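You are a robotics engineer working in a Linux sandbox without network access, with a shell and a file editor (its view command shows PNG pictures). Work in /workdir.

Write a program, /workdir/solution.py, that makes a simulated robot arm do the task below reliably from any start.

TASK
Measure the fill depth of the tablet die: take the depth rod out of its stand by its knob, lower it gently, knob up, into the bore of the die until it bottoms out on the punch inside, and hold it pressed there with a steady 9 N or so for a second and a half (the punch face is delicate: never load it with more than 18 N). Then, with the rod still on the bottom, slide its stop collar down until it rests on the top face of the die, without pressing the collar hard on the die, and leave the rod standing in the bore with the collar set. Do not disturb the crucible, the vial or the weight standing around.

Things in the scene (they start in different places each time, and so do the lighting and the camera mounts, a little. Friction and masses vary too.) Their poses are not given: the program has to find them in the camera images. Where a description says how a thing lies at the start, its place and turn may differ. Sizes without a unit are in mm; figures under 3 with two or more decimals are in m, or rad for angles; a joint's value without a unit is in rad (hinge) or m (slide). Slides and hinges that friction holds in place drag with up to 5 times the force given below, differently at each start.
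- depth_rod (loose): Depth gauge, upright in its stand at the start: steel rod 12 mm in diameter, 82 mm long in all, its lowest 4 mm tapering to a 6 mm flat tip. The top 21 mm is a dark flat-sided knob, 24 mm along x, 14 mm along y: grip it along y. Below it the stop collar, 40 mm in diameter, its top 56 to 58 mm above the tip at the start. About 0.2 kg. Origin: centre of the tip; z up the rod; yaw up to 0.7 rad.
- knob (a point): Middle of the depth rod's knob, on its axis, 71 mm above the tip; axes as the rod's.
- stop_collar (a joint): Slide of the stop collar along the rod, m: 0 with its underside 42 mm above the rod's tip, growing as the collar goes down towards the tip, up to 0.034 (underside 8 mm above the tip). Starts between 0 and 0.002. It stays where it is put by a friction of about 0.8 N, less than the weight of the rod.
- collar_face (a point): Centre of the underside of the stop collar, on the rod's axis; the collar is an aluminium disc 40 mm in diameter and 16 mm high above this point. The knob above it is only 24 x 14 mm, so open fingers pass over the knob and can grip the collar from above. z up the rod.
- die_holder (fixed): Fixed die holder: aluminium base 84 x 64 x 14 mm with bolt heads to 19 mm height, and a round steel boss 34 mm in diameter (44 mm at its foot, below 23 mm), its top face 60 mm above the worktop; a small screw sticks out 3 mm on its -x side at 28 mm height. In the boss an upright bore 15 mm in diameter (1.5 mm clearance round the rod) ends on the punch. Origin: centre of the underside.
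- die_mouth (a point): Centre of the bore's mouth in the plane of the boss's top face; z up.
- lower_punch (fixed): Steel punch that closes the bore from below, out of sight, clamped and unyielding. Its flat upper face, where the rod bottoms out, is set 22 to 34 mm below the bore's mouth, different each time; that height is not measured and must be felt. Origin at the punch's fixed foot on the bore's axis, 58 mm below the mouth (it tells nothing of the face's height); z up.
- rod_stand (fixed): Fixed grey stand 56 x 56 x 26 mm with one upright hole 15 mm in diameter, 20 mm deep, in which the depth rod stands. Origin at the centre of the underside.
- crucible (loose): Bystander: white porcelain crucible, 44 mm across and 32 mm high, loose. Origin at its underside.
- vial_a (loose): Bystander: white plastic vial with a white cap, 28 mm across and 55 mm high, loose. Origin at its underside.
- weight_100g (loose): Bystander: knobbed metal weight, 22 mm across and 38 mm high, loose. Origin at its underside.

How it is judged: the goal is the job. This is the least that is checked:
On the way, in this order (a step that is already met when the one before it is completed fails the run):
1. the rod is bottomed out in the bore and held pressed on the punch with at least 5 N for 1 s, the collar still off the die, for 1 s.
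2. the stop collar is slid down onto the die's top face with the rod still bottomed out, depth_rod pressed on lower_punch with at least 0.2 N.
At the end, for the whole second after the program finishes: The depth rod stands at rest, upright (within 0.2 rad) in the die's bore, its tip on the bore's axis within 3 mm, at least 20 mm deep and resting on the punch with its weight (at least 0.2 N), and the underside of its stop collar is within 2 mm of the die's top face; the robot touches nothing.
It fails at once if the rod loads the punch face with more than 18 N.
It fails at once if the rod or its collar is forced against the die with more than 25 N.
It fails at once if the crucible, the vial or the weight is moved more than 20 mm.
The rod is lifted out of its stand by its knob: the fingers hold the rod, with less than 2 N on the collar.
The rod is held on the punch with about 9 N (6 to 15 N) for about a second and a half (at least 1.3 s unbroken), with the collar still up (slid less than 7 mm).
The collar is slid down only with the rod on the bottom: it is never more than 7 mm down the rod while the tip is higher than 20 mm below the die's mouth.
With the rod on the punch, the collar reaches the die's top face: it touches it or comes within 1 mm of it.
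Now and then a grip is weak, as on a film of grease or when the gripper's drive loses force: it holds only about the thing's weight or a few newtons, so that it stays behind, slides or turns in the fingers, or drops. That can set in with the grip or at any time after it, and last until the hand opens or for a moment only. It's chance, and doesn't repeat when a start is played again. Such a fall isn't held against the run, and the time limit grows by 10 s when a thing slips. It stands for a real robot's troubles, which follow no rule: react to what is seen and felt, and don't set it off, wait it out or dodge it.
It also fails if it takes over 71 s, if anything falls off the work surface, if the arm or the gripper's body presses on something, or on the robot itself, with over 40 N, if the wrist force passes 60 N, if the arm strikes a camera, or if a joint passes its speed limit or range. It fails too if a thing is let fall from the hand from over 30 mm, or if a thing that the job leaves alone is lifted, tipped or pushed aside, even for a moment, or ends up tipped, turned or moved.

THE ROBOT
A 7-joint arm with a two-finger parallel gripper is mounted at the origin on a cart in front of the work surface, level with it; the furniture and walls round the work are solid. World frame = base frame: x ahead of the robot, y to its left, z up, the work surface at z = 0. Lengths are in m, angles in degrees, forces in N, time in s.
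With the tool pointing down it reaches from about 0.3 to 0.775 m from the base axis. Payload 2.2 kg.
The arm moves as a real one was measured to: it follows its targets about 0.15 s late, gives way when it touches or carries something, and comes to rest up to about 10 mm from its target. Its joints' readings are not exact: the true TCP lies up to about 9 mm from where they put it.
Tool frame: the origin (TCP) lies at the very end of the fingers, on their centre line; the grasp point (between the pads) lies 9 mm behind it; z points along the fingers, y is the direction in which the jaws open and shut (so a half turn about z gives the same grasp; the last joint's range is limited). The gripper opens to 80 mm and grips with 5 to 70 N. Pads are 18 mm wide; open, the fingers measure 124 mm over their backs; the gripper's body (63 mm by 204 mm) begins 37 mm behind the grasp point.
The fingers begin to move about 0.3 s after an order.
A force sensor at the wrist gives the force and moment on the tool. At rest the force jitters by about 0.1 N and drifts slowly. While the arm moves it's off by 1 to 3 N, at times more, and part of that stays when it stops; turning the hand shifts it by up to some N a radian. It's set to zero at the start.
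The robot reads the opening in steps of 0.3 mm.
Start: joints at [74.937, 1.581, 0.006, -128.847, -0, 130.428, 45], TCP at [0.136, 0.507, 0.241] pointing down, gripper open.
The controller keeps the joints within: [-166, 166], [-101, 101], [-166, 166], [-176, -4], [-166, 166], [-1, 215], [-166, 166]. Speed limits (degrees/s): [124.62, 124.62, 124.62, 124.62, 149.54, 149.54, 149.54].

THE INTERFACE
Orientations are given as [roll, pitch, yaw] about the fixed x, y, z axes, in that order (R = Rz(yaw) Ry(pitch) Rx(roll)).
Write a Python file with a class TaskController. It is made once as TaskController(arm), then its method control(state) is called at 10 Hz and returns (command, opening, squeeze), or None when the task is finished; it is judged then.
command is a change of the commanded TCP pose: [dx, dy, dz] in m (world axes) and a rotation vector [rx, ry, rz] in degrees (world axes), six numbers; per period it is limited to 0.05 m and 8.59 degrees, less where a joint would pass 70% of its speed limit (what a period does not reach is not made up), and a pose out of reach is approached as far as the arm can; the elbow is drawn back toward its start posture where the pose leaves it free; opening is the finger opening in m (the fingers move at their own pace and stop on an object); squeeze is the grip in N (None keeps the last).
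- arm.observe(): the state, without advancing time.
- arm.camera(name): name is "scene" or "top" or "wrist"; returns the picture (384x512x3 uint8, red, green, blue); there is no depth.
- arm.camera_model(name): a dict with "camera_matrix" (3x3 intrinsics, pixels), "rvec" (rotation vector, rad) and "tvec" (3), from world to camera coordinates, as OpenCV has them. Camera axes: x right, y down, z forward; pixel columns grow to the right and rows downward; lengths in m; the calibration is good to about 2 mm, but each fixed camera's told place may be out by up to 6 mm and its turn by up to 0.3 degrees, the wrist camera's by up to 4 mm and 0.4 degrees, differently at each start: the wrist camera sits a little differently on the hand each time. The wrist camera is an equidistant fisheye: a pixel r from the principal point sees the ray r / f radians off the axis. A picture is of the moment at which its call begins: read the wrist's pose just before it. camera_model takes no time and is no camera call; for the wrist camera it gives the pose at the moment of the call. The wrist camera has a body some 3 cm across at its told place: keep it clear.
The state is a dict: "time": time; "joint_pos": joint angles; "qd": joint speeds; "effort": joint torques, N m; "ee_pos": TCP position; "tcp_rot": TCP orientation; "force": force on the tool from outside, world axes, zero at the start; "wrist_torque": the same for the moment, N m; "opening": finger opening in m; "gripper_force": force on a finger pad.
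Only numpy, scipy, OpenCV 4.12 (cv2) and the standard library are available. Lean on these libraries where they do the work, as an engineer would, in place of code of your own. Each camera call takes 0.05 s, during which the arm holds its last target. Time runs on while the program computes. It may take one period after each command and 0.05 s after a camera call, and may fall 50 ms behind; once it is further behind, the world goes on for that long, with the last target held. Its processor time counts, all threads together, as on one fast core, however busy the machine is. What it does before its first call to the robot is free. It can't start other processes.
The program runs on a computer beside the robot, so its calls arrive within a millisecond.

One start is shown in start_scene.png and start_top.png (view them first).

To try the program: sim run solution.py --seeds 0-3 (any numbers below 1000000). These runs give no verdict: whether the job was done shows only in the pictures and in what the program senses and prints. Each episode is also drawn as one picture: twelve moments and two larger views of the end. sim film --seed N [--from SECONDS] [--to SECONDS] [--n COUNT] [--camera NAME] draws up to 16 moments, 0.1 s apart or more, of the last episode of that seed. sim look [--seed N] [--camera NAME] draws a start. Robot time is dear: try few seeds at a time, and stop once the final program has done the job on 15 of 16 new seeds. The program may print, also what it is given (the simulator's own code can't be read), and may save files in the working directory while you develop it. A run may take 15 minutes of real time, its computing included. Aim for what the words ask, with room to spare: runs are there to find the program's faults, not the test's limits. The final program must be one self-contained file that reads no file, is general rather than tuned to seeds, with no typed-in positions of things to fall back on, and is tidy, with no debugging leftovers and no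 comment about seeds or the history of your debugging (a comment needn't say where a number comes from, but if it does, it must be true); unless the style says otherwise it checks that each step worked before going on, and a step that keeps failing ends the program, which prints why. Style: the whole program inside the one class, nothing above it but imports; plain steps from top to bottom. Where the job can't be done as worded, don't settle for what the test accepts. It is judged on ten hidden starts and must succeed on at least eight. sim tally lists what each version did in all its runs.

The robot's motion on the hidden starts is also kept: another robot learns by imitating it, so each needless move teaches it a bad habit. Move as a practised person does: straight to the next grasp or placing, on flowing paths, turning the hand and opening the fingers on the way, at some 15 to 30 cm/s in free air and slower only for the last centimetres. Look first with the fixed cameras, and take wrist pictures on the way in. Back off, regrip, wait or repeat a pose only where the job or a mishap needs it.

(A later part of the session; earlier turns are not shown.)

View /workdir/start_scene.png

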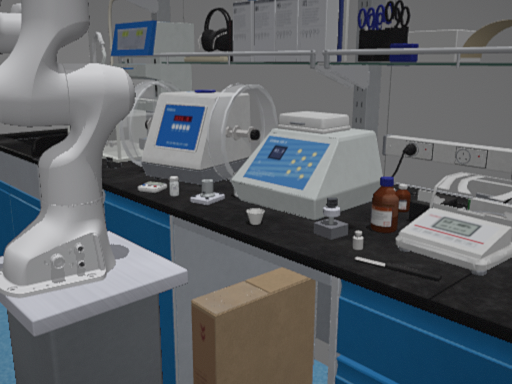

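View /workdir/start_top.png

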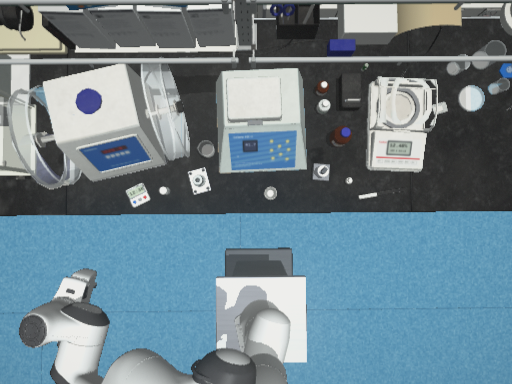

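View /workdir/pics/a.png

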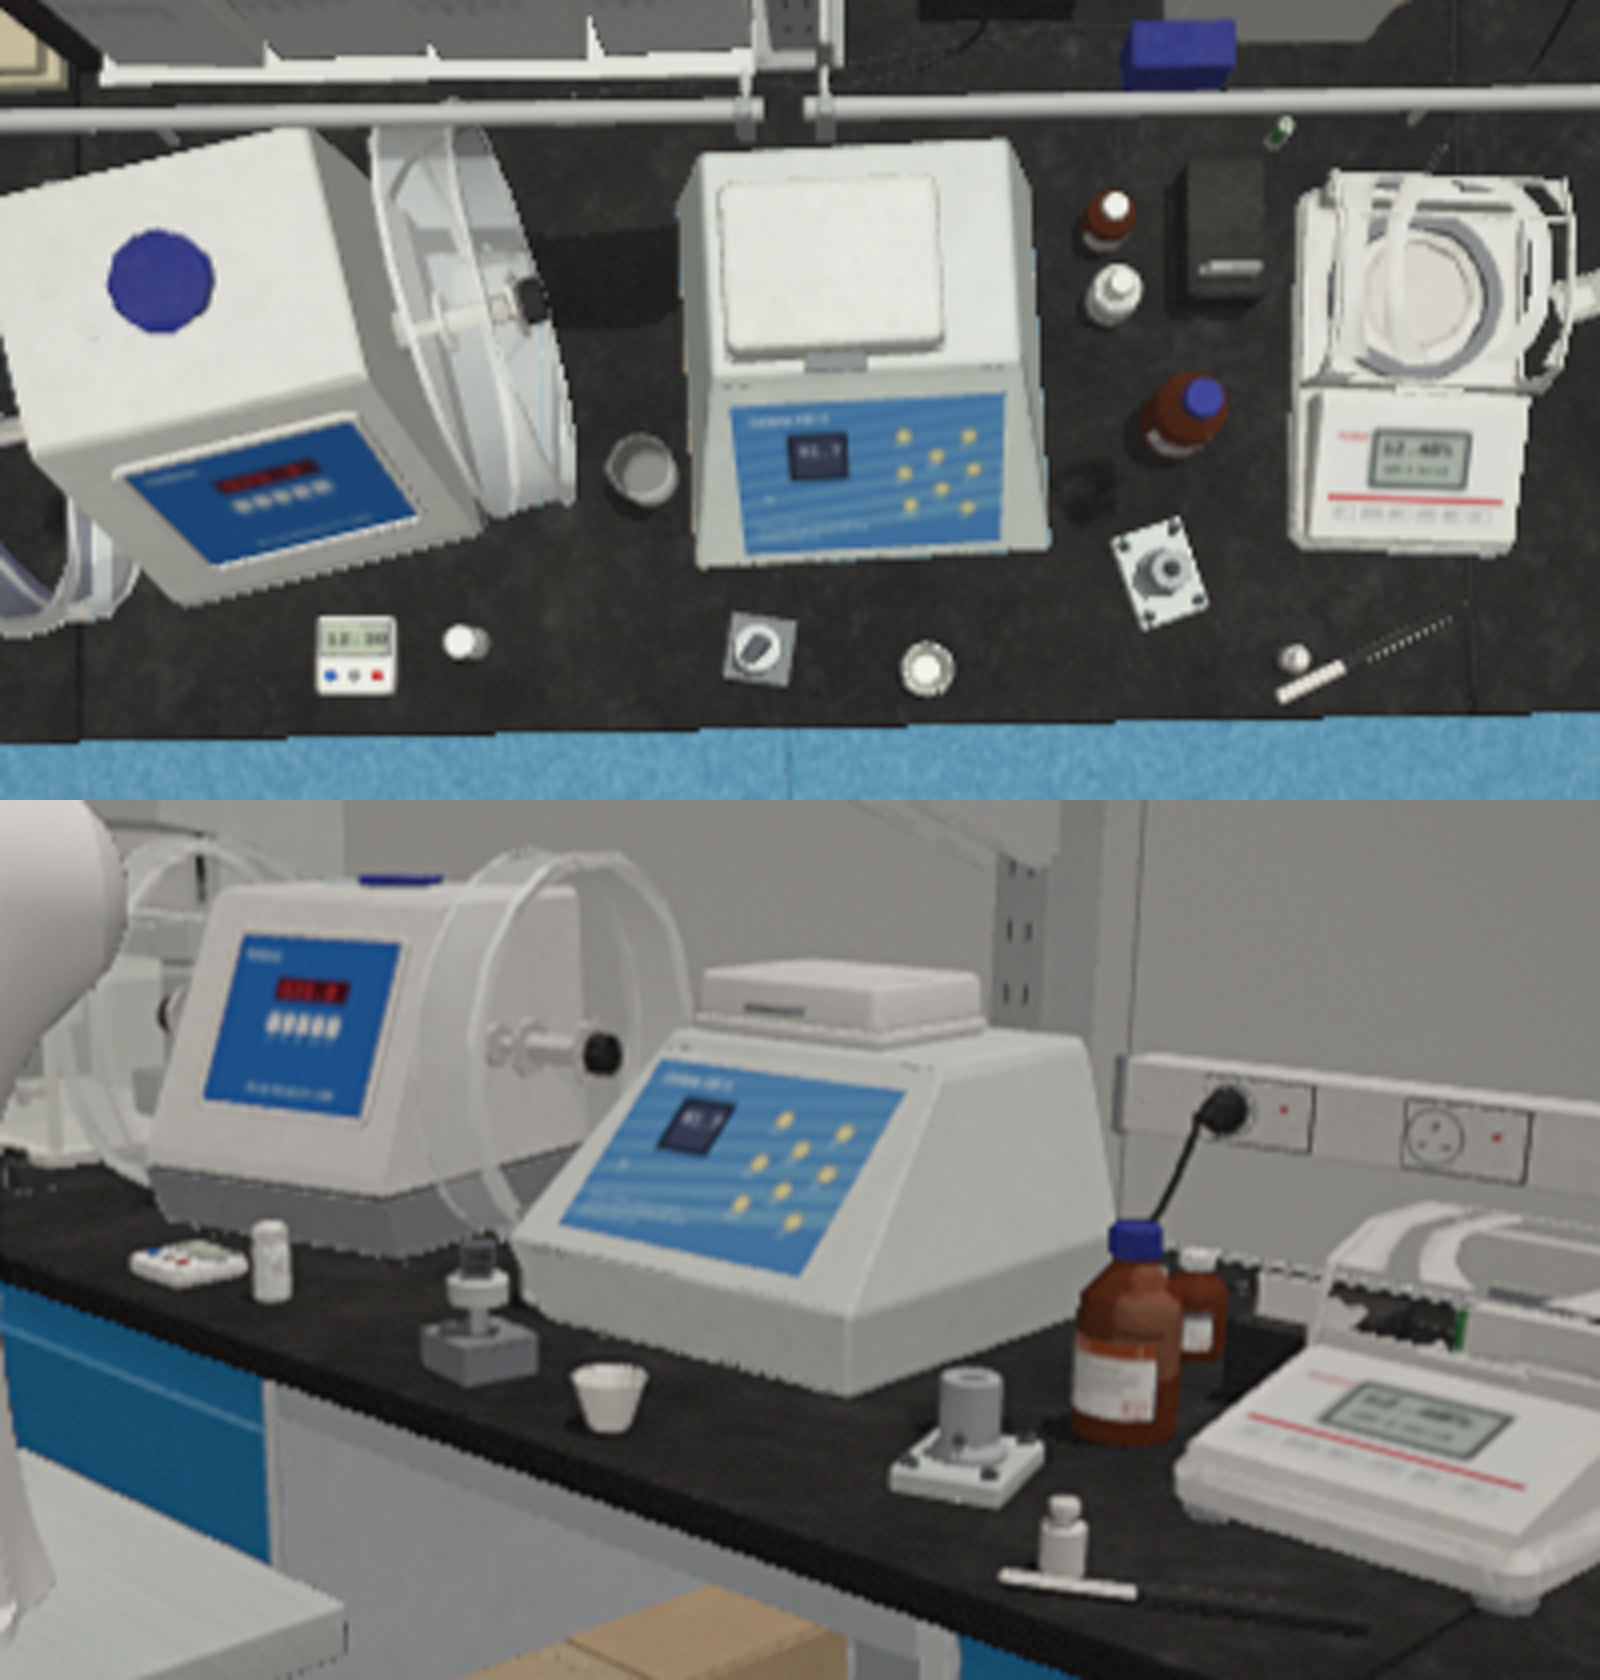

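```bash
cd /workdir; cat > v3.py <<'E'
import pickle,numpy as np,cv2
np.set_printoptions(precision=4,suppress=True)
o=pickle.load(open('d/s1.pkl','rb'))
def P(n):
    m=o[n][1];return m['camera_matrix']@np.c_[cv2.Rodrigues(m['rvec'])[0],m['tvec']]
def tri(a,b):
    a=(np.array(a)+.5)/4-.5+[40,30];b=(np.array(b)-[0,800]+.5)/4-.5+[100,70]
    X=cv2.triangulatePoints(P('top'),P('scene'),a[:,None],b[:,None]);return (X[:3]/X[3]).ravel()
for n,a,b in [('cap',(1205,397),(1136,1225)),('die',(1168,569),(971,1377)),('knob',(754,648),(477,1243)),('tester front',(1050,547),(846,1316)),('tester top',(1020,366),(940,1066)),('drum knob',(530,300),(602,1053)),('fri corner',(350,370),(425,902))]: print(n,tri(a,b))
E
python3 v3.py
```

```text
cap [ 0.6393 -0.2783  0.1268]
die [ 0.5071 -0.2595  0.0579]
knob [0.4462 0.0922 0.0867]
tester front [ 0.5251 -0.1562  0.07  ]
tester top [ 0.6524 -0.1218  0.2034]
drum knob [0.7178 0.2565 0.1687]
fri corner [0.6354 0.3646 0.2857]
```

```bash
cd /workdir; cat > ex1.py <<'E'
import numpy as np, cv2, pickle
from scipy.spatial.transform import Rotation as Ro
class TaskController:
    def __init__(s, arm):
        s.arm=arm; s.g=s.run(); s.log=[]; s.im=[]; s.op=.08; s.sq=20
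    def control(s, st):
        s.st=st
        c=next(s.g,None)
        if c is None:
            pickle.dump((s.log,s.im),open('d/ex1.pkl','wb')); return None
        s.log.append((st,s.p.copy(),s.yaw))
        return c,s.op,s.sq
    def snap(s):
        st=s.arm.observe(); m=s.arm.camera_model('wrist'); s.im.append((st,m,s.arm.camera('wrist')))
    def go(s,p,yaw,T,hold=0):
        p0=s.p.copy();y0=s.yaw;n=max(1,round(T*10));p=np.array(p)
        for i in range(1,n+1):
            u=i/n;u=u*u*(3-2*u)
            q=p0+(p-p0)*u;y=y0+(yaw-y0)*u
            c=np.r_[q-s.p,0,0,y-s.yaw];s.p=q;s.yaw=y
            yield c
        for i in range(hold): yield np.zeros(6)
    def run(s):
        s.p=s.st['ee_pos'].copy();s.yaw=s.st['tcp_rot'][2]
        yield from s.go([.446,.092,.17],-30,2.6,8); s.snap()
        s.op=.04
        yield from s.go([.446,.092,.13],-30,.6,8); s.snap()
        yield from s.go([.446,.092,.105],-30,.6,8); s.snap()
        for d in ([.001,0,0],[.001,0,0],[.002,0,0],[-.002,0,0],[-.002,0,0],[0,.002,0],[0,.002,0],[0,-.004,0],[0,0,.002],[0,0,.002]):
            yield from s.go(s.p+d,-30,.1,5)
        s.op=0.014
        yield from s.go([.446,.092,.16],-30,.6,3); s.snap()
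        yield from s.go([.507,-.26,.16],0,1.8,8); s.snap()
        yield from s.go([.507,-.26,.13],0,.6,5); s.snap()
        s.op=0
        yield from s.go([.507,-.248,.075],0,1,5); s.snap()
        f0=s.st['force'][2]
        while s.st['force'][2]-f0<9 and s.p[2]>.03:
            yield from s.go(s.p+[0,0,-.0005],0,.1)
        yield from s.go(s.p,0,.1,10); s.snap()
        yield from s.go(s.p+[0,0,.012],0,1.2,3)
E
sim run ex1.py --seeds 1-1
cat > v4.py <<'E'
import pickle,numpy as np,cv2
np.set_printoptions(precision=2,suppress=True,linewidth=200)
log,im=pickle.load(open('d/ex1.pkl','rb'))
for st,p,y in log: print('%.2f'%st['time'],p*1e3,(st['ee_pos']-p)*1e3,st['tcp_rot'],st['force'],'%.1f'%(st['opening']*1e3))
cv2.imwrite('pics/a.png',np.vstack([np.hstack([cv2.resize(i[2],None,fx=1.5,fy=1.5) for i in im[k:k+2]]) for k in (0,2,4,6)])[...,::-1])
E
python3 v4.py
```

View /workdir/pics/a.png

```text
seed 1: ran (26.9 s)
  peaks (forces smoothed over 0.04 s; joint_speed as a share of its limit): {'wrist_N': 11.11, 'joint_speed': 0.4}
seed 1 drawn, picture: /workdir/pics/film_13_1.png
1 run
0.00 [137.54 504.5  240.28] [-1.34  1.79  0.31] [-180.      0.09   74.94] [0. 0. 0.] 80.6
0.10 [141.42 499.32 239.4 ] [-5.21  6.98  1.2 ] [-180.      0.09   74.94] [ 0.11 -0.02  0.02] 80.6
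0.20 [147.62 491.02 237.99] [-11.25  15.02   2.39] [180.     0.12  74.92] [-0.32  0.24  0.17] 80.6
0.30 [155.94 479.89 236.09] [-17.19  23.92   2.67] [179.99   0.34  74.52] [-0.62  0.69  0.46] 80.6
0.40 [166.16 466.22 233.76] [-21.27  32.29   1.54] [179.97   0.8   73.19] [-0.32  0.52  0.74] 80.0
0.50 [178.08 450.29 231.05] [-24.18  39.36   0.45] [179.93   1.38  71.  ] [-0.38  1.43  0.33] 80.0
0.60 [191.48 432.37 227.99] [-27.03  44.83   0.73] [179.89   1.92  68.08] [-0.12  0.9  -0.26] 80.0
0.70 [206.14 412.76 224.65] [-29.97  49.24   2.06] [179.86   2.27  64.5 ] [ 0.02  0.36 -0.98] 80.0
0.80 [221.86 391.74 221.07] [-32.74  52.87   3.34] [179.88   2.43  60.35] [-0.48 -0.12  0.21] 80.0
0.90 [238.43 369.58 217.29] [-35.2   55.67   4.06] [179.95   2.53  55.67] [-0.28  0.66  0.08] 80.0
1.00 [255.64 346.57 213.37] [-37.06  57.75   4.4 ] [179.99   2.6   50.58] [-0.28 -0.2   0.92] 80.0
1.10 [273.26 323.   209.36] [-38.26  59.03   4.61] [179.9    2.62  45.19] [-1.25  0.24 -0.2 ] 80.0
1.20 [291.1  299.15 205.29] [-39.09  59.61   4.82] [179.78   2.59  39.54] [-0.21  0.14 -0.5 ] 80.0
1.30 [308.94 275.29 201.23] [-39.61  59.5    5.06] [179.67   2.52  33.69] [-0.7   0.14  1.35] 80.0
1.40 [326.56 251.72 197.21] [-39.8   58.72   5.26] [179.59   2.43  27.72] [ 0.47  0.41 -0.51] 80.0
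1.50 [343.77 228.72 193.29] [-39.62  57.29   5.42] [179.52   2.31  21.7 ] [-0.36 -0.04 -0.31] 80.0
1.60 [360.34 206.56 189.52] [-39.01  55.3    5.52] [179.49   2.17  15.7 ] [-0.84  1.53 -1.26] 80.0
1.70 [376.06 185.53 185.94] [-38.44  52.54   6.26] [179.53   2.     9.79] [-0.99 -0.54 -0.72] 80.0
1.80 [390.72 165.92 182.59] [-38.03  49.03   8.1 ] [179.71   1.78   4.04] [-1.04  0.74  0.89] 80.0
1.90 [404.12 148.01 179.54] [-37.34  44.92  10.01] [179.95   1.55  -1.47] [0.07 0.29 1.24] 80.0
2.00 [416.04 132.07 176.83] [-36.66  39.86   9.96] [-179.92    1.31   -6.61] [-0.48 -0.02 -0.38] 80.0
2.10 [426.26 118.4  174.5 ] [-34.72  34.39   9.09] [-179.97    1.06  -11.32] [-0.61 -0.02 -0.26] 80.0
2.20 [434.58 107.27 172.6 ] [-30.86  28.58   8.27] [179.82   0.78 -15.55] [ 0.28  0.52 -0.94] 80.0
2.30 [440.78  98.98 171.19] [-25.88  22.1    7.18] [179.52   0.52 -19.24] [0.39 0.19 0.19] 80.0
2.40 [444.66  93.79 170.31] [-20.39  15.28   5.66] [179.32   0.4  -22.44] [-0.06 -0.59  0.7 ] 80.0
2.50 [446.  92. 170.] [-14.36   7.92   3.84] [179.21   0.39 -25.05] [-0.02  0.37 -0.04] 80.0
2.60 [446.  92. 170.] [-9.01  1.28  2.15] [179.12   0.42 -26.96] [-0.52  0.33  0.04] 80.0
2.70 [446.  92. 170.] [-5.88 -2.43  1.06] [179.05   0.46 -28.12] [-0.32 -0.4   0.17] 80.0
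2.80 [446.  92. 170.] [-4.88 -2.79  0.6 ] [179.03   0.48 -28.6 ] [-0.6   0.23 -0.02] 80.0
2.90 [446.  92. 170.] [-5.   -1.61  0.59] [179.03   0.48 -28.75] [-0.86  0.56 -0.05] 80.0
3.00 [446.  92. 170.] [-5.11 -0.97  0.64] [179.03   0.47 -28.81] [-1.01  0.45  0.04] 80.0
3.10 [446.  92. 170.] [-5.06 -1.14  0.7 ] [179.03   0.46 -28.86] [-0.91  0.4   0.07] 80.0
3.20 [446.  92. 170.] [-4.98 -1.45  0.75] [179.03   0.45 -28.91] [-0.58  0.42 -0.04] 80.0
3.30 [446.  92. 170.] [-4.95 -1.51  0.79] [179.03   0.44 -28.93] [-0.83  0.26  0.04] 80.0
3.40 [446.    92.   167.04] [-4.95 -1.45  3.79] [179.03   0.44 -28.94] [-0.74  0.41  0.14] 80.0
3.55 [446.    92.   159.63] [-4.94 -1.41 11.25] [179.03   0.43 -28.96] [-0.63  0.55  0.11] 80.0
3.65 [446.  92. 150.] [-5.1  -1.45 20.19] [178.99   0.48 -29.02] [-0.75  0.37  0.08] 80.0
3.75 [446.    92.   140.37] [-4.94 -1.36 26.5 ] [178.94   0.54 -29.17] [0.03 0.54 0.54] 80.0
3.85 [446.    92.   132.96] [-4.92 -1.21 26.28] [178.84   0.58 -29.39] [-0.32  0.59  0.1 ] 73.9
3.95 [446.  92. 130.] [-5.24 -1.1  18.55] [178.68   0.62 -29.65] [-1.49  0.12 -1.19] 64.2
4.05 [446.  92. 130.] [-5.12 -0.96  8.19] [178.52   0.63 -29.87] [-0.4   0.91 -0.27] 54.2
4.15 [446.  92. 130.] [-4.79 -0.88  0.98] [178.44   0.59 -30.01] [-0.45  0.24 -0.45] 44.2
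4.25 [446.  92. 130.] [-4.44 -0.88 -1.58] [178.47   0.53 -30.05] [-0.66  0.15 -0.66] 40.6
4.35 [446.  92. 130.] [-3.95 -0.91 -1.44] [178.56   0.48 -30.08] [-0.7   0.47  0.09] 40.0
4.45 [446.  92. 130.] [-3.8  -0.99 -1.43] [178.6    0.47 -30.11] [-0.91  0.3  -0.13] 40.0
4.55 [446.  92. 130.] [-3.8  -0.94 -1.46] [178.62   0.49 -30.11] [-0.77  0.38 -0.1 ] 40.0
4.65 [446.  92. 130.] [-3.81 -0.84 -1.48] [178.64   0.5  -30.11] [-0.8   0.19 -0.06] 40.0
4.75 [446.  92. 130.] [-3.82 -0.79 -1.52] [178.66   0.52 -30.11] [-0.76  0.48 -0.11] 40.0
4.85 [446.    92.   128.15] [-3.83 -0.73  0.31] [178.68   0.53 -30.12] [-0.74  0.42 -0.02] 40.0
5.00 [446.    92.   123.52] [-3.82 -0.71  4.91] [178.7    0.55 -30.13] [-0.88  0.23 -0.02] 40.0
5.10 [446.   92.  117.5] [-3.81 -0.67 10.91] [178.72   0.56 -30.13] [-0.8   0.46 -0.16] 40.0
5.20 [446.    92.   111.48] [-3.73 -0.59 16.31] [178.73   0.55 -30.13] [-0.78  0.48  0.59] 40.0
5.30 [446.    92.   106.85] [-3.86 -0.72 17.5 ] [178.69   0.53 -30.13] [-0.81  0.11  0.7 ] 40.0
5.40 [446.  92. 105.] [-4.32 -0.86 13.09] [178.61   0.55 -30.18] [-0.85 -0.05 -0.13] 40.0
5.50 [446.  92. 105.] [-4.53 -0.87  6.32] [178.53   0.56 -30.24] [-0.72  0.04 -0.27] 40.0
5.60 [446.  92. 105.] [-4.62 -0.88  1.38] [178.5    0.55 -30.26] [-0.94  0.68 -0.62] 40.0
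5.70 [446.  92. 105.] [-4.46 -0.87 -0.37] [178.53   0.51 -30.27] [-0.85  0.31 -0.44] 40.0
5.80 [446.  92. 105.] [-4.16 -0.83 -0.3 ] [178.6    0.47 -30.28] [-0.69  0.27  0.22] 40.0
5.90 [446.  92. 105.] [-4.06 -0.8  -0.28] [178.64   0.47 -30.29] [-0.81  0.29  0.11] 40.0
6.00 [446.  92. 105.] [-4.05 -0.76 -0.3 ] [178.66   0.49 -30.3 ] [-1.04  0.14  0.17] 40.0
6.10 [446.  92. 105.] [-4.07 -0.69 -0.32] [178.68   0.51 -30.31] [-0.84  0.33  0.2 ] 40.0
6.20 [446.  92. 105.] [-4.07 -0.63 -0.33] [178.7    0.52 -30.31] [-0.88  0.39  0.17] 40.0
6.30 [447.  92. 105.] [-5.09 -0.6  -0.36] [178.72   0.54 -30.32] [-0.86  0.29  0.04] 40.0
6.45 [447.  92. 105.] [-5.09 -0.56 -0.38] [178.75   0.56 -30.33] [-0.93  0.31  0.04] 40.0
6.55 [447.  92. 105.] [-4.93 -0.57 -0.31] [178.78   0.55 -30.35] [-0.81  0.49  0.09] 40.0
6.65 [447.  92. 105.] [-4.67 -0.56 -0.16] [178.81   0.55 -30.36] [-0.73  0.37  0.11] 40.0
6.75 [447.  92. 105.] [-4.59 -0.54 -0.13] [178.83   0.55 -30.37] [-0.71  0.44  0.21] 40.0
6.85 [447.  92. 105.] [-4.61 -0.49 -0.14] [178.85   0.57 -30.38] [-0.74  0.47  0.07] 40.0
6.95 [448.  92. 105.] [-5.63 -0.44 -0.16] [178.86   0.58 -30.38] [-0.72  0.51  0.1 ] 40.0
7.05 [448.  92. 105.] [-5.63 -0.4  -0.16] [178.88   0.6  -30.39] [-0.6   0.36  0.01] 40.0
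7.15 [448.  92. 105.] [-5.27 -0.38  0.05] [178.92   0.58 -30.4 ] [-0.79  0.58  0.14] 40.0
7.25 [448.  92. 105.] [-4.8  -0.36  0.33] [178.96   0.56 -30.42] [-0.78  0.28  0.06] 40.0
7.35 [448.  92. 105.] [-4.72 -0.35  0.36] [178.98   0.56 -30.43] [-0.89  0.17  0.09] 40.0
7.45 [448.  92. 105.] [-4.74 -0.3   0.35] [178.99   0.58 -30.43] [-0.78  0.27  0.16] 40.0
7.55 [450.  92. 105.] [-6.76 -0.24  0.34] [179.     0.59 -30.43] [-0.86  0.27  0.05] 40.0
7.65 [450.  92. 105.] [-6.75 -0.22  0.35] [179.02   0.6  -30.44] [-0.91  0.25  0.03] 40.0
7.75 [450.  92. 105.] [-6.07 -0.2   0.75] [179.07   0.56 -30.46] [-0.8  -0.04  0.44] 40.0
7.85 [450.  92. 105.] [-5.14 -0.23  1.31] [179.15   0.49 -30.49] [-0.73  0.49  0.2 ] 40.0
7.95 [450.  92. 105.] [-4.97 -0.24  1.41] [179.17   0.49 -30.51] [-0.6   0.22  0.03] 40.0
8.05 [450.  92. 105.] [-4.99 -0.16  1.4 ] [179.18   0.5  -30.5 ] [-0.67  0.37  0.12] 40.0
8.15 [448.  92. 105.] [-3.01 -0.08  1.39] [179.19   0.51 -30.5 ] [-0.63  0.26  0.24] 40.0
8.25 [448.  92. 105.] [-3.03 -0.06  1.38] [179.2    0.52 -30.5 ] [-0.64  0.23  0.11] 40.0
8.35 [448.  92. 105.] [-3.05  0.09  1.38] [179.21   0.53 -30.49] [-0.69  0.2   0.18] 40.0
8.45 [448.  92. 105.] [-3.11  0.33  1.37] [179.22   0.54 -30.46] [-0.56  0.36  0.05] 40.0
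8.55 [448.  92. 105.] [-3.13  0.41  1.36] [179.23   0.55 -30.46] [-0.64  0.37  0.23] 40.0
8.65 [448.  92. 105.] [-3.12  0.38  1.36] [179.23   0.55 -30.47] [-0.72  0.31  0.12] 40.0
8.75 [446.  92. 105.] [-1.12  0.37  1.36] [179.24   0.56 -30.47] [-0.67  0.27  0.19] 40.0
8.85 [446.  92. 105.] [-1.12  0.38  1.35] [179.25   0.57 -30.48] [-0.68  0.29  0.21] 40.0
8.95 [446.  92. 105.] [-1.27  0.54  1.28] [179.25   0.58 -30.46] [-0.72  0.32  0.04] 40.0
9.05 [446.  92. 105.] [-1.69  0.71  1.05] [179.23   0.62 -30.43] [-0.61  0.31 -0.07] 40.0
9.15 [446.  92. 105.] [-1.82  0.76  0.97] [179.23   0.64 -30.43] [-0.57  0.26  0.03] 40.0
9.25 [446.  92. 105.] [-1.81  0.72  0.96] [179.23   0.64 -30.44] [-0.53  0.31  0.13] 40.0
9.35 [446.  94. 105.] [-1.8  -1.3   0.97] [179.24   0.65 -30.45] [-0.66  0.23  0.06] 40.0
9.45 [446.  94. 105.] [-1.81 -1.27  0.96] [179.24   0.65 -30.44] [-0.66  0.17  0.08] 40.0
9.55 [446.  94. 105.] [-1.97 -0.52  0.96] [179.26   0.67 -30.35] [-0.49  0.52  0.19] 40.0
9.65 [446.  94. 105.] [-2.21  0.55  0.94] [179.27   0.68 -30.23] [-0.55  0.37  0.2 ] 40.0
9.75 [446.  94. 105.] [-2.26  0.84  0.95] [179.27   0.68 -30.19] [-0.59  0.45  0.33] 40.0
9.85 [446.  94. 105.] [-2.22  0.67  0.95] [179.27   0.68 -30.21] [-0.72  0.35  0.27] 40.0
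9.95 [446.  96. 105.] [-2.2  -1.48  0.95] [179.28   0.69 -30.24] [-0.81  0.33  0.07] 40.0
10.05 [446.  96. 105.] [-2.2  -1.47  0.94] [179.28   0.69 -30.24] [-0.61  0.31  0.22] 40.0
10.15 [446.  96. 105.] [-2.37 -0.69  0.94] [179.29   0.7  -30.14] [-0.49  0.21  0.35] 40.0
10.25 [446.  96. 105.] [-2.6   0.34  0.93] [179.3    0.71 -30.02] [-0.54  0.33  0.13] 40.0
10.35 [446.  96. 105.] [-2.65  0.61  0.94] [179.31   0.72 -29.99] [-0.61  0.23 -0.  ] 40.0
10.45 [446.  96. 105.] [-2.63  0.47  0.93] [179.31   0.72 -30.  ] [-0.51  0.33  0.15] 40.0
10.55 [446.  92. 105.] [-2.6   4.36  0.93] [179.31   0.72 -30.02] [-0.46  0.3   0.07] 40.0
10.65 [446.  92. 105.] [-2.59  4.29  0.93] [179.31   0.72 -30.03] [-0.53  0.58  0.07] 40.0
10.75 [446.  92. 105.] [-2.32  3.05  0.93] [179.31   0.72 -30.19] [-0.49  0.53 -0.17] 40.0
10.85 [446.  92. 105.] [-1.89  1.04  0.93] [179.31   0.72 -30.45] [-0.65  0.51  0.24] 40.0
10.95 [446.  92. 105.] [-1.75  0.32  0.93] [179.31   0.72 -30.54] [-0.41  0.34  0.03] 40.0
11.05 [446.  92. 105.] [-1.79  0.56  0.92] [179.31   0.72 -30.51] [-0.54  0.5   0.06] 40.0
11.15 [446.  92. 107.] [-1.86  0.85 -1.07] [179.32   0.73 -30.48] [-0.43  0.43 -0.23] 40.0
11.25 [446.  92. 107.] [-1.87  0.93 -1.07] [179.32   0.73 -30.47] [-0.43  0.4  -0.06] 40.0
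11.35 [446.  92. 107.] [-1.88  0.93 -1.08] [179.32   0.73 -30.47] [-0.38  0.34 -0.18] 40.0
11.45 [446.  92. 107.] [-1.88  0.92 -1.08] [179.32   0.73 -30.47] [-0.43  0.34 -0.09] 40.0
11.55 [446.  92. 107.] [-1.87  0.94 -1.07] [179.32   0.73 -30.47] [-0.39  0.38 -0.08] 40.0
11.65 [446.  92. 107.] [-1.88  0.95 -1.08] [179.33   0.74 -30.47] [-0.44  0.33 -0.09] 40.0
11.75 [446.  92. 109.] [-1.88  0.94 -3.08] [179.33   0.74 -30.48] [-0.43  0.4  -0.07] 40.0
11.85 [446.  92. 109.] [-1.88  0.95 -3.07] [179.33   0.74 -30.48] [-0.47  0.27 -0.07] 40.0
11.95 [446.  92. 109.] [-1.88  0.96 -3.08] [179.33   0.74 -30.48] [-0.54  0.24 -0.07] 40.0
12.05 [446.  92. 109.] [-1.89  0.98 -3.08] [179.34   0.75 -30.47] [-0.47  0.25 -0.13] 40.0
12.15 [446.  92. 109.] [-1.89  0.99 -3.08] [179.34   0.75 -30.48] [-0.5   0.3  -0.16] 40.0
12.25 [446.  92. 109.] [-1.9   0.99 -3.09] [179.34   0.75 -30.48] [-0.4   0.31 -0.12] 40.0
12.35 [446.    92.   112.78] [-1.9   1.   -6.86] [179.34   0.75 -30.48] [-0.43  0.2  -0.03] 40.0
12.45 [446.    92.   122.22] [ -1.9    1.   -16.31] [179.34   0.75 -30.48] [-0.42  0.22 -0.01] 40.0
12.55 [446.   92.  134.5] [ -1.44   1.13 -28.2 ] [179.39   0.71 -30.48] [-0.55  0.26 -0.22] 40.0
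12.65 [446.    92.   146.78] [  1.15   1.77 -36.81] [179.73   0.35 -30.47] [-0.66  0.41 -0.33] 40.0
12.75 [446.    92.   156.22] [  4.47   2.65 -37.42] [-179.76   -0.15  -30.46] [-1.09 -0.25 -0.03] 33.9
12.85 [446.  92. 160.] [  6.03   3.2  -28.37] [-179.52   -0.32  -30.46] [-0.23  0.62 -0.1 ] 24.2
12.95 [446.  92. 160.] [  5.99   3.34 -14.95] [-179.38   -0.37  -30.47] [-0.26  0.51  1.17] 15.8
13.05 [446.  92. 160.] [ 5.14  3.23 -5.22] [-179.33   -0.34  -30.48] [-0.94  0.61  1.24] 14.2
13.15 [446.  92. 160.] [ 4.38  3.05 -1.66] [-179.38   -0.26  -30.49] [-0.81  0.39  0.91] 13.9
13.25 [446.54  88.86 160.  ] [ 2.99  5.97 -2.16] [-179.47   -0.15  -30.49] [-0.4   0.63  0.07] 13.9
13.40 [448.09  79.93 160.  ] [ 0.67 14.7  -2.76] [-179.53   -0.09  -30.5 ] [-0.6   0.44  0.13] 13.9
13.50 [450.52  65.93 160.  ] [-1.54 27.65 -2.77] [-179.53   -0.09  -30.58] [-0.85  1.08  0.22] 13.9
13.60 [453.7   47.58 160.  ] [-3.76 41.24 -2.77] [-179.54   -0.09  -30.32] [-0.92  0.93 -0.16] 13.9
13.70 [457.51  25.61 160.  ] [-5.49 51.96 -2.77] [-179.54   -0.11  -29.66] [-0.85  1.1  -0.86] 13.9
13.80 [461.81   0.74 160.  ] [-7.07 58.85 -2.77] [-179.56   -0.14  -28.64] [-0.19 -0.02 -0.29] 13.9
13.90 [466.5 -26.3 160. ] [-9.37 63.52 -2.74] [-179.58   -0.19  -27.25] [-0.07  0.46 -0.05] 13.9
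14.00 [471.44 -54.79 160.  ] [-11.91  67.29  -1.94] [-179.55   -0.34  -25.49] [-0.78  0.12 -0.28] 13.9
14.10 [476.5 -84.  160. ] [-13.67  70.03   0.2 ] [-179.49   -0.71  -23.43] [-0.74  0.58  0.43] 13.9
14.20 [ 481.56 -113.21  160.  ] [-14.8   71.11   2.09] [-179.54   -1.11  -21.14] [-0.29  0.19  1.49] 13.9
14.30 [ 486.5 -141.7  160. ] [-15.62  70.24   3.  ] [-179.8    -1.36  -18.67] [-0.47  0.17  0.13] 13.9
14.40 [ 491.19 -168.74  160.  ] [-15.95  67.42   3.28] [179.78  -1.51 -16.08] [-0.57  0.53  0.81] 13.9
14.50 [ 495.49 -193.61  160.  ] [-15.84  62.92   3.32] [179.32  -1.55 -13.49] [-1.15  1.18 -1.31] 13.9
14.60 [ 499.3  -215.58  160.  ] [-15.21  57.18   3.3 ] [179.02  -1.5  -11.03] [ 0.05  0.4  -0.58] 13.9
14.70 [ 502.48 -233.93  160.  ] [-14.08  49.96   3.23] [178.83  -1.42  -8.71] [ 0.08 -0.35 -0.12] 13.9
14.80 [ 504.91 -247.93  160.  ] [-12.46  41.02   3.02] [178.69  -1.3   -6.58] [ 0.18 -0.44  0.04] 13.9
14.90 [ 506.46 -256.86  160.  ] [-10.46  29.99   2.64] [178.57  -1.14  -4.7 ] [-0.16 -0.94  0.19] 13.9
15.00 [ 507. -260.  160.] [-8.13 16.8   2.08] [178.47  -0.95  -3.15] [ 0.06 -1.12  0.74] 13.9
15.10 [ 507. -260.  160.] [-5.82  5.18  1.39] [178.41  -0.75  -1.96] [-0.75 -1.5   0.42] 13.9
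15.20 [ 507. -260.  160.] [-3.82 -0.41  0.55] [178.44  -0.56  -1.18] [-0.46 -0.86 -0.56] 13.9
15.30 [ 507. -260.  160.] [-2.21 -0.8  -0.16] [178.56  -0.46  -0.77] [-0.58  0.15 -0.43] 13.9
15.40 [ 507. -260.  160.] [-1.21  0.78 -0.37] [178.69  -0.46  -0.59] [-0.21  0.27  0.16] 13.9
15.50 [ 507. -260.  160.] [-0.77  1.52 -0.43] [178.79  -0.49  -0.54] [-0.24  0.1  -0.02] 13.9
15.60 [ 507. -260.  160.] [-0.79  1.41 -0.53] [178.87  -0.52  -0.57] [-0.53 -0.11 -0.16] 13.9
15.70 [ 507. -260.  160.] [-0.82  1.24 -0.6 ] [178.96  -0.56  -0.62] [-0.59 -0.24 -0.24] 13.9
15.80 [ 507. -260.  160.] [-0.71  1.34 -0.69] [179.05  -0.6   -0.64] [-0.54  0.02 -0.27] 13.9
15.90 [ 507.   -260.    157.78] [-0.53  1.56  1.48] [179.13  -0.63  -0.64] [-0.71  0.09 -0.17] 13.9
16.05 [ 507.   -260.    152.22] [-0.36  1.78  6.94] [179.24  -0.68  -0.65] [-0.82  0.04  0.03] 13.9
16.15 [ 507. -260.  145.] [-0.38  1.91 13.89] [179.3   -0.69  -0.66] [-0.62 -0.07  0.31] 13.9
16.25 [ 507.   -260.    137.78] [-0.96  2.35 18.81] [179.45  -0.5   -0.66] [-0.61  0.28  0.29] 13.9
16.35 [ 507.   -260.    132.22] [-2.58  3.16 18.62] [179.72   0.02  -0.66] [-0.77 -0.24  0.41] 13.9
16.45 [ 507. -260.  130.] [-4.81  4.22 13.01] [-179.96    0.71   -0.66] [-0.51  0.48 -0.24] 13.9
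16.55 [ 507. -260.  130.] [-5.73  4.6   5.8 ] [-179.82    1.04   -0.66] [-0.71  0.1  -0.55] 13.9
16.65 [ 507. -260.  130.] [-5.62  4.57  1.03] [-179.79    1.1    -0.65] [-0.62  0.16 -0.42] 13.9
16.75 [ 507. -260.  130.] [-5.03  4.39 -0.27] [-179.76    1.05   -0.66] [-0.74  0.13 -0.06] 13.9
16.85 [ 507. -260.  130.] [-4.21  4.09  0.35] [-179.74    0.93   -0.67] [-0.43  0.12  0.07] 13.9
16.95 [ 507. -260.  130.] [-3.76  3.98  0.65] [-179.7     0.86   -0.68] [-0.62 -0.01  0.16] 13.9
17.05 [ 507.   -259.66  128.46] [-3.71  3.74  2.14] [-179.64    0.83   -0.69] [-0.61  0.08  0.1 ] 13.9
17.20 [ 507.   -258.75  124.28] [-3.67  2.99  6.22] [-179.56    0.8    -0.71] [-0.57  0.17 -0.09] 13.9
17.30 [ 507.   -257.41  118.12] [-3.6   1.87 12.28] [-179.5     0.79   -0.7 ] [-0.6   0.04  0.21] 13.9
17.40 [ 507.   -255.78  110.64] [-3.6   0.93 18.35] [-179.42    0.85   -0.66] [-0.53 -0.24  0.29] 13.9
17.50 [ 507.  -254.   102.5] [-3.41  0.19 22.14] [-179.36    0.94   -0.56] [-0.27  0.08  0.22] 7.9
17.60 [ 507.   -252.22   94.36] [-3.27 -0.21 22.93] [-179.32    1.04   -0.42] [-0.63  0.17  0.51] 1.2
17.70 [ 507.   -250.59   86.88] [-3.29 -0.21 21.44] [-179.32    1.13   -0.26] [-0.25  0.88 -0.38] 0.6
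17.80 [ 507.   -249.25   80.72] [-3.29  0.13 18.59] [-179.33    1.18   -0.1 ] [-0.55  0.15 -0.03] 0.6
17.90 [ 507.   -248.34   76.54] [-3.18  0.74 14.64] [-179.35    1.2     0.06] [-0.18  0.44 -0.09] 0.6
18.00 [ 507. -248.   75.] [-3.03  1.66  9.34] [-179.37    1.19    0.18] [-0.57  0.17 -0.09] 0.6
18.10 [ 507. -248.   75.] [-2.82  2.59  4.16] [-179.39    1.16    0.27] [-0.04  0.15 -0.28] 0.6
18.20 [ 507. -248.   75.] [-2.63  3.05  1.19] [-179.39    1.11    0.32] [-0.19  0.01 -0.06] 0.6
18.30 [ 507. -248.   75.] [-2.44  3.08  0.58] [-179.39    1.05    0.31] [-0.35  0.05  0.14] 0.6
18.40 [ 507. -248.   75.] [-2.28  2.92  0.63] [-179.38    0.98    0.29] [-0.27 -0.2   0.13] 0.6
18.50 [ 507. -248.   75.] [-2.25  2.88  0.63] [-179.35    0.96    0.27] [-0.62 -0.11  0.19] 0.6
18.60 [ 507.  -248.    74.5] [-2.2   2.96  1.11] [-179.31    0.93    0.26] [-0.59 -0.09  0.07] 0.6
18.75 [ 507. -248.   74.] [-2.14  3.08  1.58] [-179.26    0.91    0.25] [-0.44 -0.19  0.18] 0.6
18.85 [ 507.  -248.    73.5] [-2.11  3.13  2.07] [-179.24    0.9     0.24] [-0.33 -0.04  0.18] 0.6
18.95 [ 507. -248.   73.] [-2.11  3.19  2.54] [-179.21    0.89    0.24] [-0.34 -0.16 -0.01] 0.6
19.05 [ 507.  -248.    72.5] [-2.1   3.21  3.03] [-179.19    0.88    0.26] [-0.4  -0.1  -0.01] 0.6
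19.15 [ 507. -248.   72.] [-2.15  3.2   3.43] [-179.18    0.89    0.28] [-0.46 -0.37  0.01] 0.6
19.25 [ 507.  -248.    71.5] [-2.21  3.21  3.59] [-179.17    0.89    0.31] [-0.29 -0.3   0.35] 0.6
19.35 [ 507. -248.   71.] [-2.28  3.22  3.53] [-179.16    0.9     0.34] [-0.33 -0.03 -0.03] 0.6
19.45 [ 507.  -248.    70.5] [-2.33  3.24  3.41] [-179.16    0.9     0.36] [-0.27 -0.34  0.06] 0.6
19.55 [ 507. -248.   70.] [-2.37  3.25  3.36] [-179.17    0.9     0.37] [-0.33 -0.15 -0.08] 0.6
19.65 [ 507.  -248.    69.5] [-2.39  3.26  3.38] [-179.17    0.9     0.37] [-0.52 -0.08  0.07] 0.6
19.75 [ 507. -248.   69.] [-2.42  3.27  3.42] [-179.17    0.9     0.38] [-0.62 -0.24 -0.01] 0.6
19.85 [ 507.  -248.    68.5] [-2.46  3.29  3.44] [-179.18    0.9     0.38] [-0.53 -0.19 -0.08] 0.6
19.95 [ 507. -248.   68.] [-2.48  3.3   3.45] [-179.18    0.9     0.38] [-0.5 -0.1 -0. ] 0.6
20.05 [ 507.  -248.    67.5] [-2.53  3.3   3.45] [-179.18    0.9     0.38] [-0.65 -0.07 -0.07] 0.6
20.15 [ 507. -248.   67.] [-2.56  3.31  3.45] [-179.19    0.9     0.38] [-0.63 -0.02 -0.11] 0.6
20.25 [ 507.  -248.    66.5] [-2.59  3.34  3.45] [-179.19    0.9     0.38] [-0.48  0.01 -0.03] 0.6
20.35 [ 507. -248.   66.] [-2.64  3.34  3.46] [-179.19    0.9     0.38] [-0.46 -0.   -0.17] 0.6
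20.45 [ 507.  -248.    65.5] [-2.67  3.35  3.47] [-179.19    0.9     0.38] [-0.3   0.14 -0.35] 0.6
20.55 [ 507. -248.   65.] [-2.71  3.36  3.47] [-179.2     0.9     0.38] [-0.43 -0.04  0.03] 0.6
20.65 [ 507.  -248.    64.5] [-2.74  3.37  3.49] [-179.2     0.9     0.38] [-0.43 -0.15  0.01] 0.6
20.75 [ 507. -248.   64.] [-2.78  3.4   3.48] [-179.2     0.9     0.38] [-0.52 -0.21  0.07] 0.6
20.85 [ 507.  -248.    63.5] [-2.82  3.41  3.49] [-179.21    0.9     0.38] [-0.57 -0.23  0.08] 0.6
20.95 [ 507. -248.   63.] [-2.87  3.42  3.49] [-179.21    0.9     0.38] [-0.5  -0.24 -0.08] 0.6
21.05 [ 507.  -248.    62.5] [-2.9   3.43  3.51] [-179.21    0.9     0.38] [-0.44 -0.09  0.11] 0.6
21.15 [ 507. -248.   62.] [-2.93  3.46  3.51] [-179.21    0.9     0.38] [-0.41 -0.13 -0.16] 0.6
21.25 [ 507.  -248.    61.5] [-2.94  3.44  3.64] [-179.22    0.89    0.37] [-1.35  0.41  2.06] 0.6
21.35 [ 507. -248.   61.] [-2.93  3.45  4.14] [-179.23    0.89    0.36] [-1.38  0.54  2.14] 0.6
21.45 [ 507.  -248.    60.5] [-2.92  3.45  4.64] [-179.23    0.89    0.36] [-1.33  0.46  2.25] 0.6
21.55 [ 507. -248.   60.] [-2.94  3.44  5.12] [-179.23    0.89    0.36] [-1.34  0.61  2.53] 0.6
21.65 [ 507.  -248.    59.5] [-2.95  3.46  5.61] [-179.22    0.89    0.36] [-1.38  0.6   2.79] 0.6
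21.75 [ 507. -248.   59.] [-2.95  3.45  6.09] [-179.22    0.9     0.35] [-1.42  0.6   3.35] 0.6
21.85 [ 507.  -248.    58.5] [-2.96  3.46  6.57] [-179.22    0.9     0.35] [-1.45  0.59  3.67] 0.6
21.95 [ 507. -248.   58.] [-2.98  3.46  7.05] [-179.22    0.9     0.35] [-1.54  0.67  4.12] 0.6
22.05 [ 507.  -248.    57.5] [-2.98  3.45  7.54] [-179.22    0.9     0.35] [-1.72  0.68  4.69] 0.6
22.15 [ 507. -248.   57.] [-2.98  3.46  8.02] [-179.23    0.9     0.34] [-1.96  0.85  5.26] 0.6
22.25 [ 507.  -248.    56.5] [-2.98  3.47  8.51] [-179.23    0.9     0.34] [-2.02  0.96  5.74] 0.6
22.35 [ 507. -248.   56.] [-2.98  3.46  9.  ] [-179.23    0.91    0.34] [-2.18  0.95  6.35] 0.6
22.45 [ 507.  -248.    55.5] [-2.98  3.47  9.48] [-179.23    0.91    0.34] [-2.34  1.05  6.64] 0.6
22.55 [ 507. -248.   55.] [-3.    3.46  9.96] [-179.23    0.91    0.33] [-2.51  1.14  7.25] 0.6
22.65 [ 507.  -248.    54.5] [-3.    3.46 10.44] [-179.23    0.91    0.33] [-2.74  1.2   7.68] 0.6
22.75 [ 507. -248.   54.] [-3.    3.47 10.93] [-179.23    0.91    0.32] [-2.84  1.36  8.27] 0.6
22.85 [ 507.  -248.    53.5] [-3.01  3.48 11.41] [-179.23    0.91    0.32] [-2.9   1.34  8.73] 0.6
22.95 [ 507.  -248.    53.5] [-3.02  3.47 11.39] [-179.24    0.91    0.32] [-3.06  1.61  9.5 ] 0.6
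23.05 [ 507.  -248.    53.5] [-3.    3.49 11.39] [-179.24    0.9     0.32] [-3.32  1.73  9.89] 0.6
23.15 [ 507.  -248.    53.5] [-3.01  3.48 11.38] [-179.24    0.91    0.31] [-3.48  1.66 10.17] 0.6
23.25 [ 507.  -248.    53.5] [-3.02  3.47 11.38] [-179.24    0.91    0.31] [-3.38  1.61 10.14] 0.6
23.35 [ 507.  -248.    53.5] [-3.02  3.47 11.38] [-179.24    0.91    0.31] [-3.42  1.69 10.21] 0.6
23.45 [ 507.  -248.    53.5] [-3.02  3.47 11.38] [-179.25    0.91    0.31] [-3.4   1.79 10.23] 0.6
23.55 [ 507.  -248.    53.5] [-3.02  3.47 11.38] [-179.25    0.91    0.31] [-3.32  1.72 10.31] 0.6
23.65 [ 507.  -248.    53.5] [-3.02  3.47 11.37] [-179.25    0.91    0.31] [-3.49  1.68 10.26] 0.6
23.75 [ 507.  -248.    53.5] [-3.02  3.48 11.36] [-179.25    0.91    0.31] [-3.42  1.8  10.3 ] 0.6
23.85 [ 507.  -248.    53.5] [-3.03  3.47 11.37] [-179.25    0.91    0.31] [-3.37  1.66 10.37] 0.6
23.95 [ 507.  -248.    53.5] [-3.02  3.48 11.37] [-179.25    0.91    0.31] [-3.41  1.88 10.4 ] 0.6
24.05 [ 507.   -248.     53.74] [-3.01  3.48 11.14] [-179.25    0.91    0.31] [-3.46  1.72 10.37] 0.6
24.20 [ 507.   -248.     54.39] [-3.01  3.48 10.48] [-179.25    0.91    0.31] [-3.41  1.76 10.47] 0.6
24.30 [ 507.   -248.     55.37] [-3.02  3.48  9.49] [-179.25    0.91    0.31] [-3.44  1.75 10.62] 0.6
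24.40 [ 507.   -248.     56.61] [-3.02  3.47  8.25] [-179.25    0.91    0.31] [-3.44  1.8  10.49] 0.6
24.50 [ 507.   -248.     58.01] [-3.01  3.48  6.86] [-179.25    0.91    0.31] [-3.59  1.9  10.49] 0.6
24.60 [ 507.  -248.    59.5] [-3.01  3.47  5.37] [-179.25    0.91    0.31] [-3.72  1.87 10.48] 0.6
24.70 [ 507.   -248.     60.99] [-3.01  3.48  3.88] [-179.26    0.91    0.31] [-3.79  1.95 10.65] 0.6
24.80 [ 507.   -248.     62.39] [-3.    3.46  2.49] [-179.26    0.91    0.31] [-3.73  1.9   9.96] 0.6
24.90 [ 507.   -248.     63.62] [-2.98  3.47  1.29] [-179.26    0.9     0.31] [-3.48  1.75  8.62] 0.6
25.00 [ 507.   -248.     64.61] [-2.95  3.45  0.36] [-179.26    0.9     0.31] [-3.21  1.5   7.48] 0.6
25.10 [ 507.   -248.     65.26] [-2.94  3.44 -0.27] [-179.26    0.9     0.31] [-3.09  1.46  6.4 ] 0.6
25.20 [ 507.  -248.    65.5] [-2.93  3.44 -0.48] [-179.26    0.89    0.31] [-2.96  1.39  5.64] 0.6
25.30 [ 507.  -248.    65.5] [-2.92  3.43 -0.46] [-179.26    0.89    0.31] [-2.91  1.38  5.14] 0.6
25.40 [ 507.  -248.    65.5] [-2.92  3.43 -0.46] [-179.26    0.89    0.32] [-2.88  1.37  5.05] 0.6
25.50 [ 507.  -248.    65.5] [-2.91  3.43 -0.45] [-179.26    0.89    0.32] [-2.93  1.31  4.99] 0.6
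```

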